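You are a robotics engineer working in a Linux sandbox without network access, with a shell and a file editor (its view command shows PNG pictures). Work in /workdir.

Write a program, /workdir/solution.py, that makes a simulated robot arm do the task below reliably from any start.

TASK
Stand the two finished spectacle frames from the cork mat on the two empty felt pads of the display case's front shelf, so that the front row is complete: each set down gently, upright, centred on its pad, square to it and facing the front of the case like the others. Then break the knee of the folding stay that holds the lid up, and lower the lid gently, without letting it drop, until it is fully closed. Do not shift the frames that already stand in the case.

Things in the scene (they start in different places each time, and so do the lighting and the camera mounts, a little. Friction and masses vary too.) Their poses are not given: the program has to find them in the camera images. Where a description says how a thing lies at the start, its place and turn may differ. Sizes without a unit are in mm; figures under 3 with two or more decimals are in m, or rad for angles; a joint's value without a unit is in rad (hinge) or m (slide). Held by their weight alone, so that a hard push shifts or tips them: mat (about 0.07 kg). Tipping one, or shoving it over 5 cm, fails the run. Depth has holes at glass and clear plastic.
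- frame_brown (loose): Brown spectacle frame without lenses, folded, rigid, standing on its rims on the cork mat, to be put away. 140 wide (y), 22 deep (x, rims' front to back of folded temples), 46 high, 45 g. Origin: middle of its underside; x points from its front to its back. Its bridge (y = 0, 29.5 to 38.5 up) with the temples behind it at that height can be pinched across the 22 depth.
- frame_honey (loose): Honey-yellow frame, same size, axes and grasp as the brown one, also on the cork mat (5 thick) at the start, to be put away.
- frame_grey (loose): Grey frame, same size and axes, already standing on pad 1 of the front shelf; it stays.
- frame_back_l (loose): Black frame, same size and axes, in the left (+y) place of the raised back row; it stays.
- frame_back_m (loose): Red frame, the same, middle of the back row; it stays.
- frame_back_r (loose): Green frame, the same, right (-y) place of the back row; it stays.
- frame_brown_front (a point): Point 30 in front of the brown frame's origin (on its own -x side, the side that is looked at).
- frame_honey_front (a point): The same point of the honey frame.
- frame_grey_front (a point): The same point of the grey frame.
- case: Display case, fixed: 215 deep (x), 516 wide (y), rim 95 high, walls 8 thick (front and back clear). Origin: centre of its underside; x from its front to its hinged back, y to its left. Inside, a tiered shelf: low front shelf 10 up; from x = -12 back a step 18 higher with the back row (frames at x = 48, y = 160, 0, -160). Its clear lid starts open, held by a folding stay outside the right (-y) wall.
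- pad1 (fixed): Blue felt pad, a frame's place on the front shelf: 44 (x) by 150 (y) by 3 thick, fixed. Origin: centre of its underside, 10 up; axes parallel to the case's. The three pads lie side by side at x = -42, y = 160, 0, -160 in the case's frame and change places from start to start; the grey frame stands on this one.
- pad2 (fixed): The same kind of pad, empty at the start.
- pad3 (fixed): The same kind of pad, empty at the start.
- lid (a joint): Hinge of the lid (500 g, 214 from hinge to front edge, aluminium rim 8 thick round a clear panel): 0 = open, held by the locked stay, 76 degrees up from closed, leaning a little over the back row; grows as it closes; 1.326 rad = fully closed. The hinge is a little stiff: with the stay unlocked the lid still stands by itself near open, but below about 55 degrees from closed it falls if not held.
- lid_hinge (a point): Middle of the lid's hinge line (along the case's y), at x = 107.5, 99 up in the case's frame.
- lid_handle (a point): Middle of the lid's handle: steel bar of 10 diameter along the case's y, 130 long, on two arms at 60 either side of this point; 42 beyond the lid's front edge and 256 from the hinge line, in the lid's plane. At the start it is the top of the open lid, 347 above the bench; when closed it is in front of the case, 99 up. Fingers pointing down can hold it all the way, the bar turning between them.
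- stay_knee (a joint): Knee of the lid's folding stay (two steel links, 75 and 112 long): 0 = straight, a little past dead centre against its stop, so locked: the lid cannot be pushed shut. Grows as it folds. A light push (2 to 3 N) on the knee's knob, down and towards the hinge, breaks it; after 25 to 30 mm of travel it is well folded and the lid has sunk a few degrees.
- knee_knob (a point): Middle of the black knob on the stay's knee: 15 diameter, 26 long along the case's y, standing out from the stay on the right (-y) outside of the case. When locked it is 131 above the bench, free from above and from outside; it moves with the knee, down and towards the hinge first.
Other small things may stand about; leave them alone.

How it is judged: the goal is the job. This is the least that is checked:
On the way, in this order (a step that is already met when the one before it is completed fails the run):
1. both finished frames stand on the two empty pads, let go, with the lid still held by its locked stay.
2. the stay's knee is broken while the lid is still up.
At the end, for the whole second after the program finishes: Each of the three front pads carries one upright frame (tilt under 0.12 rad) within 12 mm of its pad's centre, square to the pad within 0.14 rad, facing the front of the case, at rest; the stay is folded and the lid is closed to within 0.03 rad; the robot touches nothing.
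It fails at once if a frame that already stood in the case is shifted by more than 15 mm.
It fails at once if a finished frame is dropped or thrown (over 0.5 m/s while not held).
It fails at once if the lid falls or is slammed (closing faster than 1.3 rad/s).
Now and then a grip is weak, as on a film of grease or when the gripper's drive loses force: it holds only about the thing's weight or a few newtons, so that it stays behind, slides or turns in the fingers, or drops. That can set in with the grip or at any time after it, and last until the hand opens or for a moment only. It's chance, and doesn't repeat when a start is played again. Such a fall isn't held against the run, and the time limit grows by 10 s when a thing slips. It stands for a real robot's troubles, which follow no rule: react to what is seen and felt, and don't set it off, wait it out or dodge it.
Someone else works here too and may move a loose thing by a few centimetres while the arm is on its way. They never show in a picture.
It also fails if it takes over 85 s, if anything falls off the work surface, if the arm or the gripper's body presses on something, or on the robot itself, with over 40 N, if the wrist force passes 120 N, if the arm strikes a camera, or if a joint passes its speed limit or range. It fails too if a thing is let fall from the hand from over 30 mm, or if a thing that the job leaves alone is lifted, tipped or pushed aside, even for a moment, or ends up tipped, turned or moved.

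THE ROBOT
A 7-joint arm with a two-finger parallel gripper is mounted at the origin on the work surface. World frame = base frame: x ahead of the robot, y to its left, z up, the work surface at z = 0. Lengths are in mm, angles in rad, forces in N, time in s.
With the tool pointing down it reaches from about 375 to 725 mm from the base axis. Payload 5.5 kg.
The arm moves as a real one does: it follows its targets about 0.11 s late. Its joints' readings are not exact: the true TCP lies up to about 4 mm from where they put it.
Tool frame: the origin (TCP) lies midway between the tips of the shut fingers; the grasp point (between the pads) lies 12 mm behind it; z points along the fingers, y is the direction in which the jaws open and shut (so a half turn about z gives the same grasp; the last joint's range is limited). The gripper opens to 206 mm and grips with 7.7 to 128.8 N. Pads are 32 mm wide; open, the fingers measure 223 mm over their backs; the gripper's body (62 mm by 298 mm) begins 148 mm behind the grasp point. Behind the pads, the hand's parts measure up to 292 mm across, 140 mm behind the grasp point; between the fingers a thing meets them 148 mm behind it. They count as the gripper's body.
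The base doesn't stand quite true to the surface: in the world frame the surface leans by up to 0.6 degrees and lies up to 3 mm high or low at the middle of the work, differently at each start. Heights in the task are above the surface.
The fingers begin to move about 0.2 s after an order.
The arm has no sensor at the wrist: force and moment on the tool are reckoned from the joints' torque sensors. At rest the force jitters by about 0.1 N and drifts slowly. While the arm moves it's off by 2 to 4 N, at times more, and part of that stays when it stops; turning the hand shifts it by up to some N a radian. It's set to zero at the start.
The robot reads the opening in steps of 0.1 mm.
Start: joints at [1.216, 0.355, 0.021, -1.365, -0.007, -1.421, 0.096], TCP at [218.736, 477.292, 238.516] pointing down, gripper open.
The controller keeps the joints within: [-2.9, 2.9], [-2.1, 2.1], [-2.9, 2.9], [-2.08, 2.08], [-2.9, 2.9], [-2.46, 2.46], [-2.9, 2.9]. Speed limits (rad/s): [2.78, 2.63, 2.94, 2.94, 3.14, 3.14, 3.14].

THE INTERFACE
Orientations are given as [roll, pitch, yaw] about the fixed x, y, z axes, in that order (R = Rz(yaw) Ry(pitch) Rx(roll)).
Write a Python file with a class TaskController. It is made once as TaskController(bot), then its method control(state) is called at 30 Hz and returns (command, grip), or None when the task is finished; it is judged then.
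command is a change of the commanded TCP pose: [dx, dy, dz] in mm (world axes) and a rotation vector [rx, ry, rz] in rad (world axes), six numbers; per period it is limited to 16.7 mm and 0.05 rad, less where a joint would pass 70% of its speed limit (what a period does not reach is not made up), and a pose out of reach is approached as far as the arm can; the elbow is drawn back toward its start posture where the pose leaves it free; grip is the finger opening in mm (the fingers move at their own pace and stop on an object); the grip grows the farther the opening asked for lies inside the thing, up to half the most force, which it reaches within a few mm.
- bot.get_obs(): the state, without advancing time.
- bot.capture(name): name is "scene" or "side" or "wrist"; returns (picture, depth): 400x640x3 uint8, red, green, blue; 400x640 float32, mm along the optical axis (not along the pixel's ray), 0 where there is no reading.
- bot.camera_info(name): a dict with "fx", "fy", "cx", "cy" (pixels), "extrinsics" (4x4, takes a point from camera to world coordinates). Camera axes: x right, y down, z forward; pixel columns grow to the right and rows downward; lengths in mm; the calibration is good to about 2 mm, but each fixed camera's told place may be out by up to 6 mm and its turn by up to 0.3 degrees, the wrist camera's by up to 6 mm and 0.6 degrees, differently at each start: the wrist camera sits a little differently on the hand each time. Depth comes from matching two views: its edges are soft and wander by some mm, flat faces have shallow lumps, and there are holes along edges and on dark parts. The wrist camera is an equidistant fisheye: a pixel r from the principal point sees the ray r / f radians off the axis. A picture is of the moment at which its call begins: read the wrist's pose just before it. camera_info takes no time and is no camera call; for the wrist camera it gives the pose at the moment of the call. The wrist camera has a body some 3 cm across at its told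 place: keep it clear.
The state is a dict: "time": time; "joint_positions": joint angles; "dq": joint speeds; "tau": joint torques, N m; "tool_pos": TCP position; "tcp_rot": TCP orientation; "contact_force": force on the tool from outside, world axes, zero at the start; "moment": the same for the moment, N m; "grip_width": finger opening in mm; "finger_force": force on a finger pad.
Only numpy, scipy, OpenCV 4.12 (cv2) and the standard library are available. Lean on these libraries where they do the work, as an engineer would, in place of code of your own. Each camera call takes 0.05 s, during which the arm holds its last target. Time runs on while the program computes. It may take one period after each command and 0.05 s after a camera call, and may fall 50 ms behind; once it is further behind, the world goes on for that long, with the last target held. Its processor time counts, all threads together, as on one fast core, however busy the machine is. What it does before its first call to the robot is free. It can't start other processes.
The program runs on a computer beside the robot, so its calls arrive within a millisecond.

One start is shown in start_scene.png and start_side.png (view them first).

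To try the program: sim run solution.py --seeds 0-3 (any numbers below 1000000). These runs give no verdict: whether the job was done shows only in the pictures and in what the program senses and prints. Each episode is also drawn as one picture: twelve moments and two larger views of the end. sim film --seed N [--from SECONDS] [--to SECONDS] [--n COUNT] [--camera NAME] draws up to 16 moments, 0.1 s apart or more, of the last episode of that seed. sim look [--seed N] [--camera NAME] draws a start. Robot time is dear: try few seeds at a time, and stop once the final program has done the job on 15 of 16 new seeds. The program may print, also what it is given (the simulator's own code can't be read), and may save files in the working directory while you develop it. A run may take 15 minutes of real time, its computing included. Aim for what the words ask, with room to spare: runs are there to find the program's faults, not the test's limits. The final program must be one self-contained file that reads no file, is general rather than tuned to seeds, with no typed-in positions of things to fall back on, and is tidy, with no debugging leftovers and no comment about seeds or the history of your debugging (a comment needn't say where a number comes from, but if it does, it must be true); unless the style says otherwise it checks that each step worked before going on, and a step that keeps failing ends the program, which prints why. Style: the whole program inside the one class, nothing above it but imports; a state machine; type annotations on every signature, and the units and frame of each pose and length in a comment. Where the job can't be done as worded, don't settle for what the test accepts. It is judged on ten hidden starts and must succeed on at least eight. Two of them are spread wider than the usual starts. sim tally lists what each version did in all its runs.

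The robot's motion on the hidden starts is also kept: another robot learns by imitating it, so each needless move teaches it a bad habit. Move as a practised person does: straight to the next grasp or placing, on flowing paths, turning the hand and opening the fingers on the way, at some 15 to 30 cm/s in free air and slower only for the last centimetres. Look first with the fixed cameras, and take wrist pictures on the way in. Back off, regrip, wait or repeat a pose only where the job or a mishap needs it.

View /workdir/start_scene.png

View /workdir/start_side.png

```bash
cd /workdir; ls -la; sim --help; sim run --help; sim film --help; sim look --help; nproc; python3 -c "import numpy, scipy, cv2; print(numpy.__version__, scipy.__version__, cv2.__version__)"; python3 -c "import matplotlib"
```

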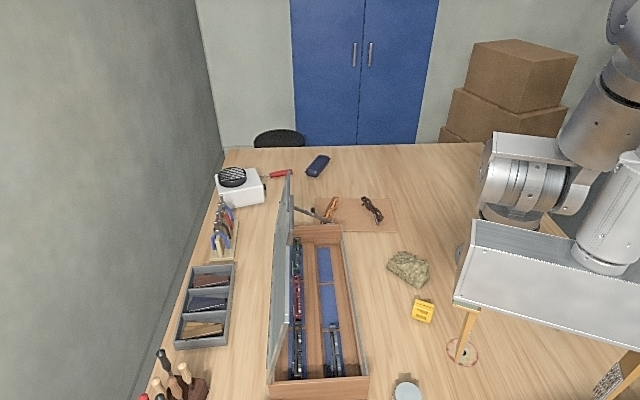

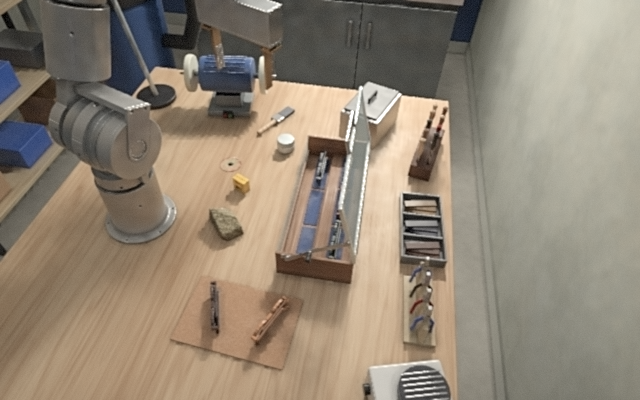

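```text
total 728
drwxr-xr-x  3 agent agent   4096 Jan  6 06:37 .
drwxr-xr-x 23 root  root    4096 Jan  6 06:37 ..
drwxr-xr-x  2 agent agent   4096 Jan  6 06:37 pics
-rw-r--r--  1 agent agent 381938 Jan  1  1970 start_scene.png
-rw-r--r--  1 agent agent 345688 Jan  1  1970 start_side.png
usage: sim [-h] {run,look,film,tally} ...

positional arguments:
  {run,look,film,tally}

options:
  -h, --help            show this help message and exit
usage: sim run [-h] [--seeds SEEDS] [--film] program

positional arguments:
  program

options:
  -h, --help     show this help message and exit
  --seeds SEEDS
  --film
usage: sim film [-h] [--seed SEED] [--from START] [--to STOP] [--n N]
                [--camera CAMERA]

options:
  -h, --help       show this help message and exit
  --seed SEED
  --from START
  --to STOP
  --n N
  --camera CAMERA
usage: sim look [-h] [--seed SEED] [--camera CAMERA]

options:
  -h, --help       show this help message and exit
  --seed SEED
  --camera CAMERA
4
2.3.5 1.16.1 4.12.0
Traceback (most recent call last):
  File "<string>", line 1, in <module>
    import matplotlib
ModuleNotFoundError: No module named 'matplotlib'
```

```bash
cd /workdir; mkdir -p data; cat > probe.py <<'E'
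import numpy as np, pickle, os, time
class TaskController:
    def __init__(s, bot): s.bot=bot
    def control(s, st):
        d={'st':st}
        for n in ('scene','side','wrist'):
            d[n+'_info']=s.bot.camera_info(n)
            d[n]=[s.bot.capture(n) for _ in range(2)]
        k=len([f for f in os.listdir('data') if f.startswith('p')])
        pickle.dump(d,open(f'data/p{k}.pkl','wb'))
        print(k,st)
        if k==0:
            for n in ('scene','side','wrist'): print(d[n+'_info'])
        return None
E
time sim run probe.py --seeds 0-0; ls data pics; sim tally
```

```text
seed 0: ran (1.6 s)
  peaks (forces smoothed over 0.04 s; joint_speed as a share of its limit): {'wrist_N': 0.05, 'joint_speed': 0.0}
  printed:
    0 {'time': 0.0, 'joint_positions': array([ 1.2154946 ,  0.35517387,  0.02127113, -1.36592917, -0.00733119,
           -1.42151466,  0.09551067]), 'dq': array([-0.00077957, -0.00035477, -0.00093357,  0.00055043,  0.00044081,
            0.00052329, -0.00010645]), 'tau': array([-7.57014767e-02, -7.40105364e+01, -3.74003480e+00,  2.88242893e+01,
           -2.18629710e+00,  7.51563965e-04,  2.11292638e-02]), 'tool_pos': array([218.53824407, 476.93231478, 238.10131035]), 'tcp_rot': array([-3.14153565e+00,  9.56943708e-04,  1.14102514e+00]), 'contact_force': array([0., 0., 0.]), 'moment': array([-0.0016267 , -0.00105221, -0.00244682]), 'finger_force': 0.0, 'grip_width': 205.547}
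    {'fx': 356.7333040651205, 'fy': 356.7333040651205, 'cx': 319.69706880645623, 'cy': 203.677729881356, 'extrinsics': array([[-9.99096153e-01,  2.07240956e-02, -3.71131975e-02,
             5.81457936e+02],
           [ 4.18080918e-02,  6.36805452e-01, -7.69890187e-01,
             7.81047363e+02],
           [ 7.67860866e-03, -7.70745956e-01, -6.37096312e-01,
             8.82762649e+02],
           [ 0.00000000e+00,  0.00000000e+00,  0.00000000e+00,
             1.00000000e+00]])}
    {'fx': 444.803060633926, 'fy': 444.803060633926, 'cx': 304.32163671622857, 'cy': 204.4947347765603, 'extrinsics': array([[ 9.88021290e-01,  1.16420143e-01, -1.01293047e-01,
             6.73766157e+02],
           [ 1.54180330e-01, -7.17035965e-01,  6.79770439e-01,
            -8.28205145e+02],
           [ 6.50821348e-03, -6.87245062e-01, -7.26396495e-01,
             1.03666076e+03],
           [ 0.00000000e+00,  0.00000000e+00,  0.00000000e+00,
             1.00000000e+00]])}
    {'fx': 361.20928713336497, 'fy': 361.20928713336497, 'cx': 318.91223896174216, 'cy': 194.17417768539087, 'extrinsics': array([[ 9.08695770e-01, -4.09941159e-01, -7.88685195e-02,
             2.47789105e+02],
           [-4.17458976e-01, -8.92340752e-01, -1.71627464e-01,
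             5.40741012e+02],
           [-2.04325298e-05,  1.88881522e-01, -9.81999883e-01,
             4.93726310e+02],
           [ 0.00000000e+00,  0.00000000e+00,  0.00000000e+00,
             1.00000000e+00]])}
1 run
data:
p0.pkl

pics:
version 1, probe.py: 1 runs, on seeds 0; peak wrist force 0 N, highest fall 0 mm, largest shift of a thing to be left alone 0 mm
The program as it stands hasn't run.

real	0m4.439s
user	0m0.026s
sys	0m0.000s
```

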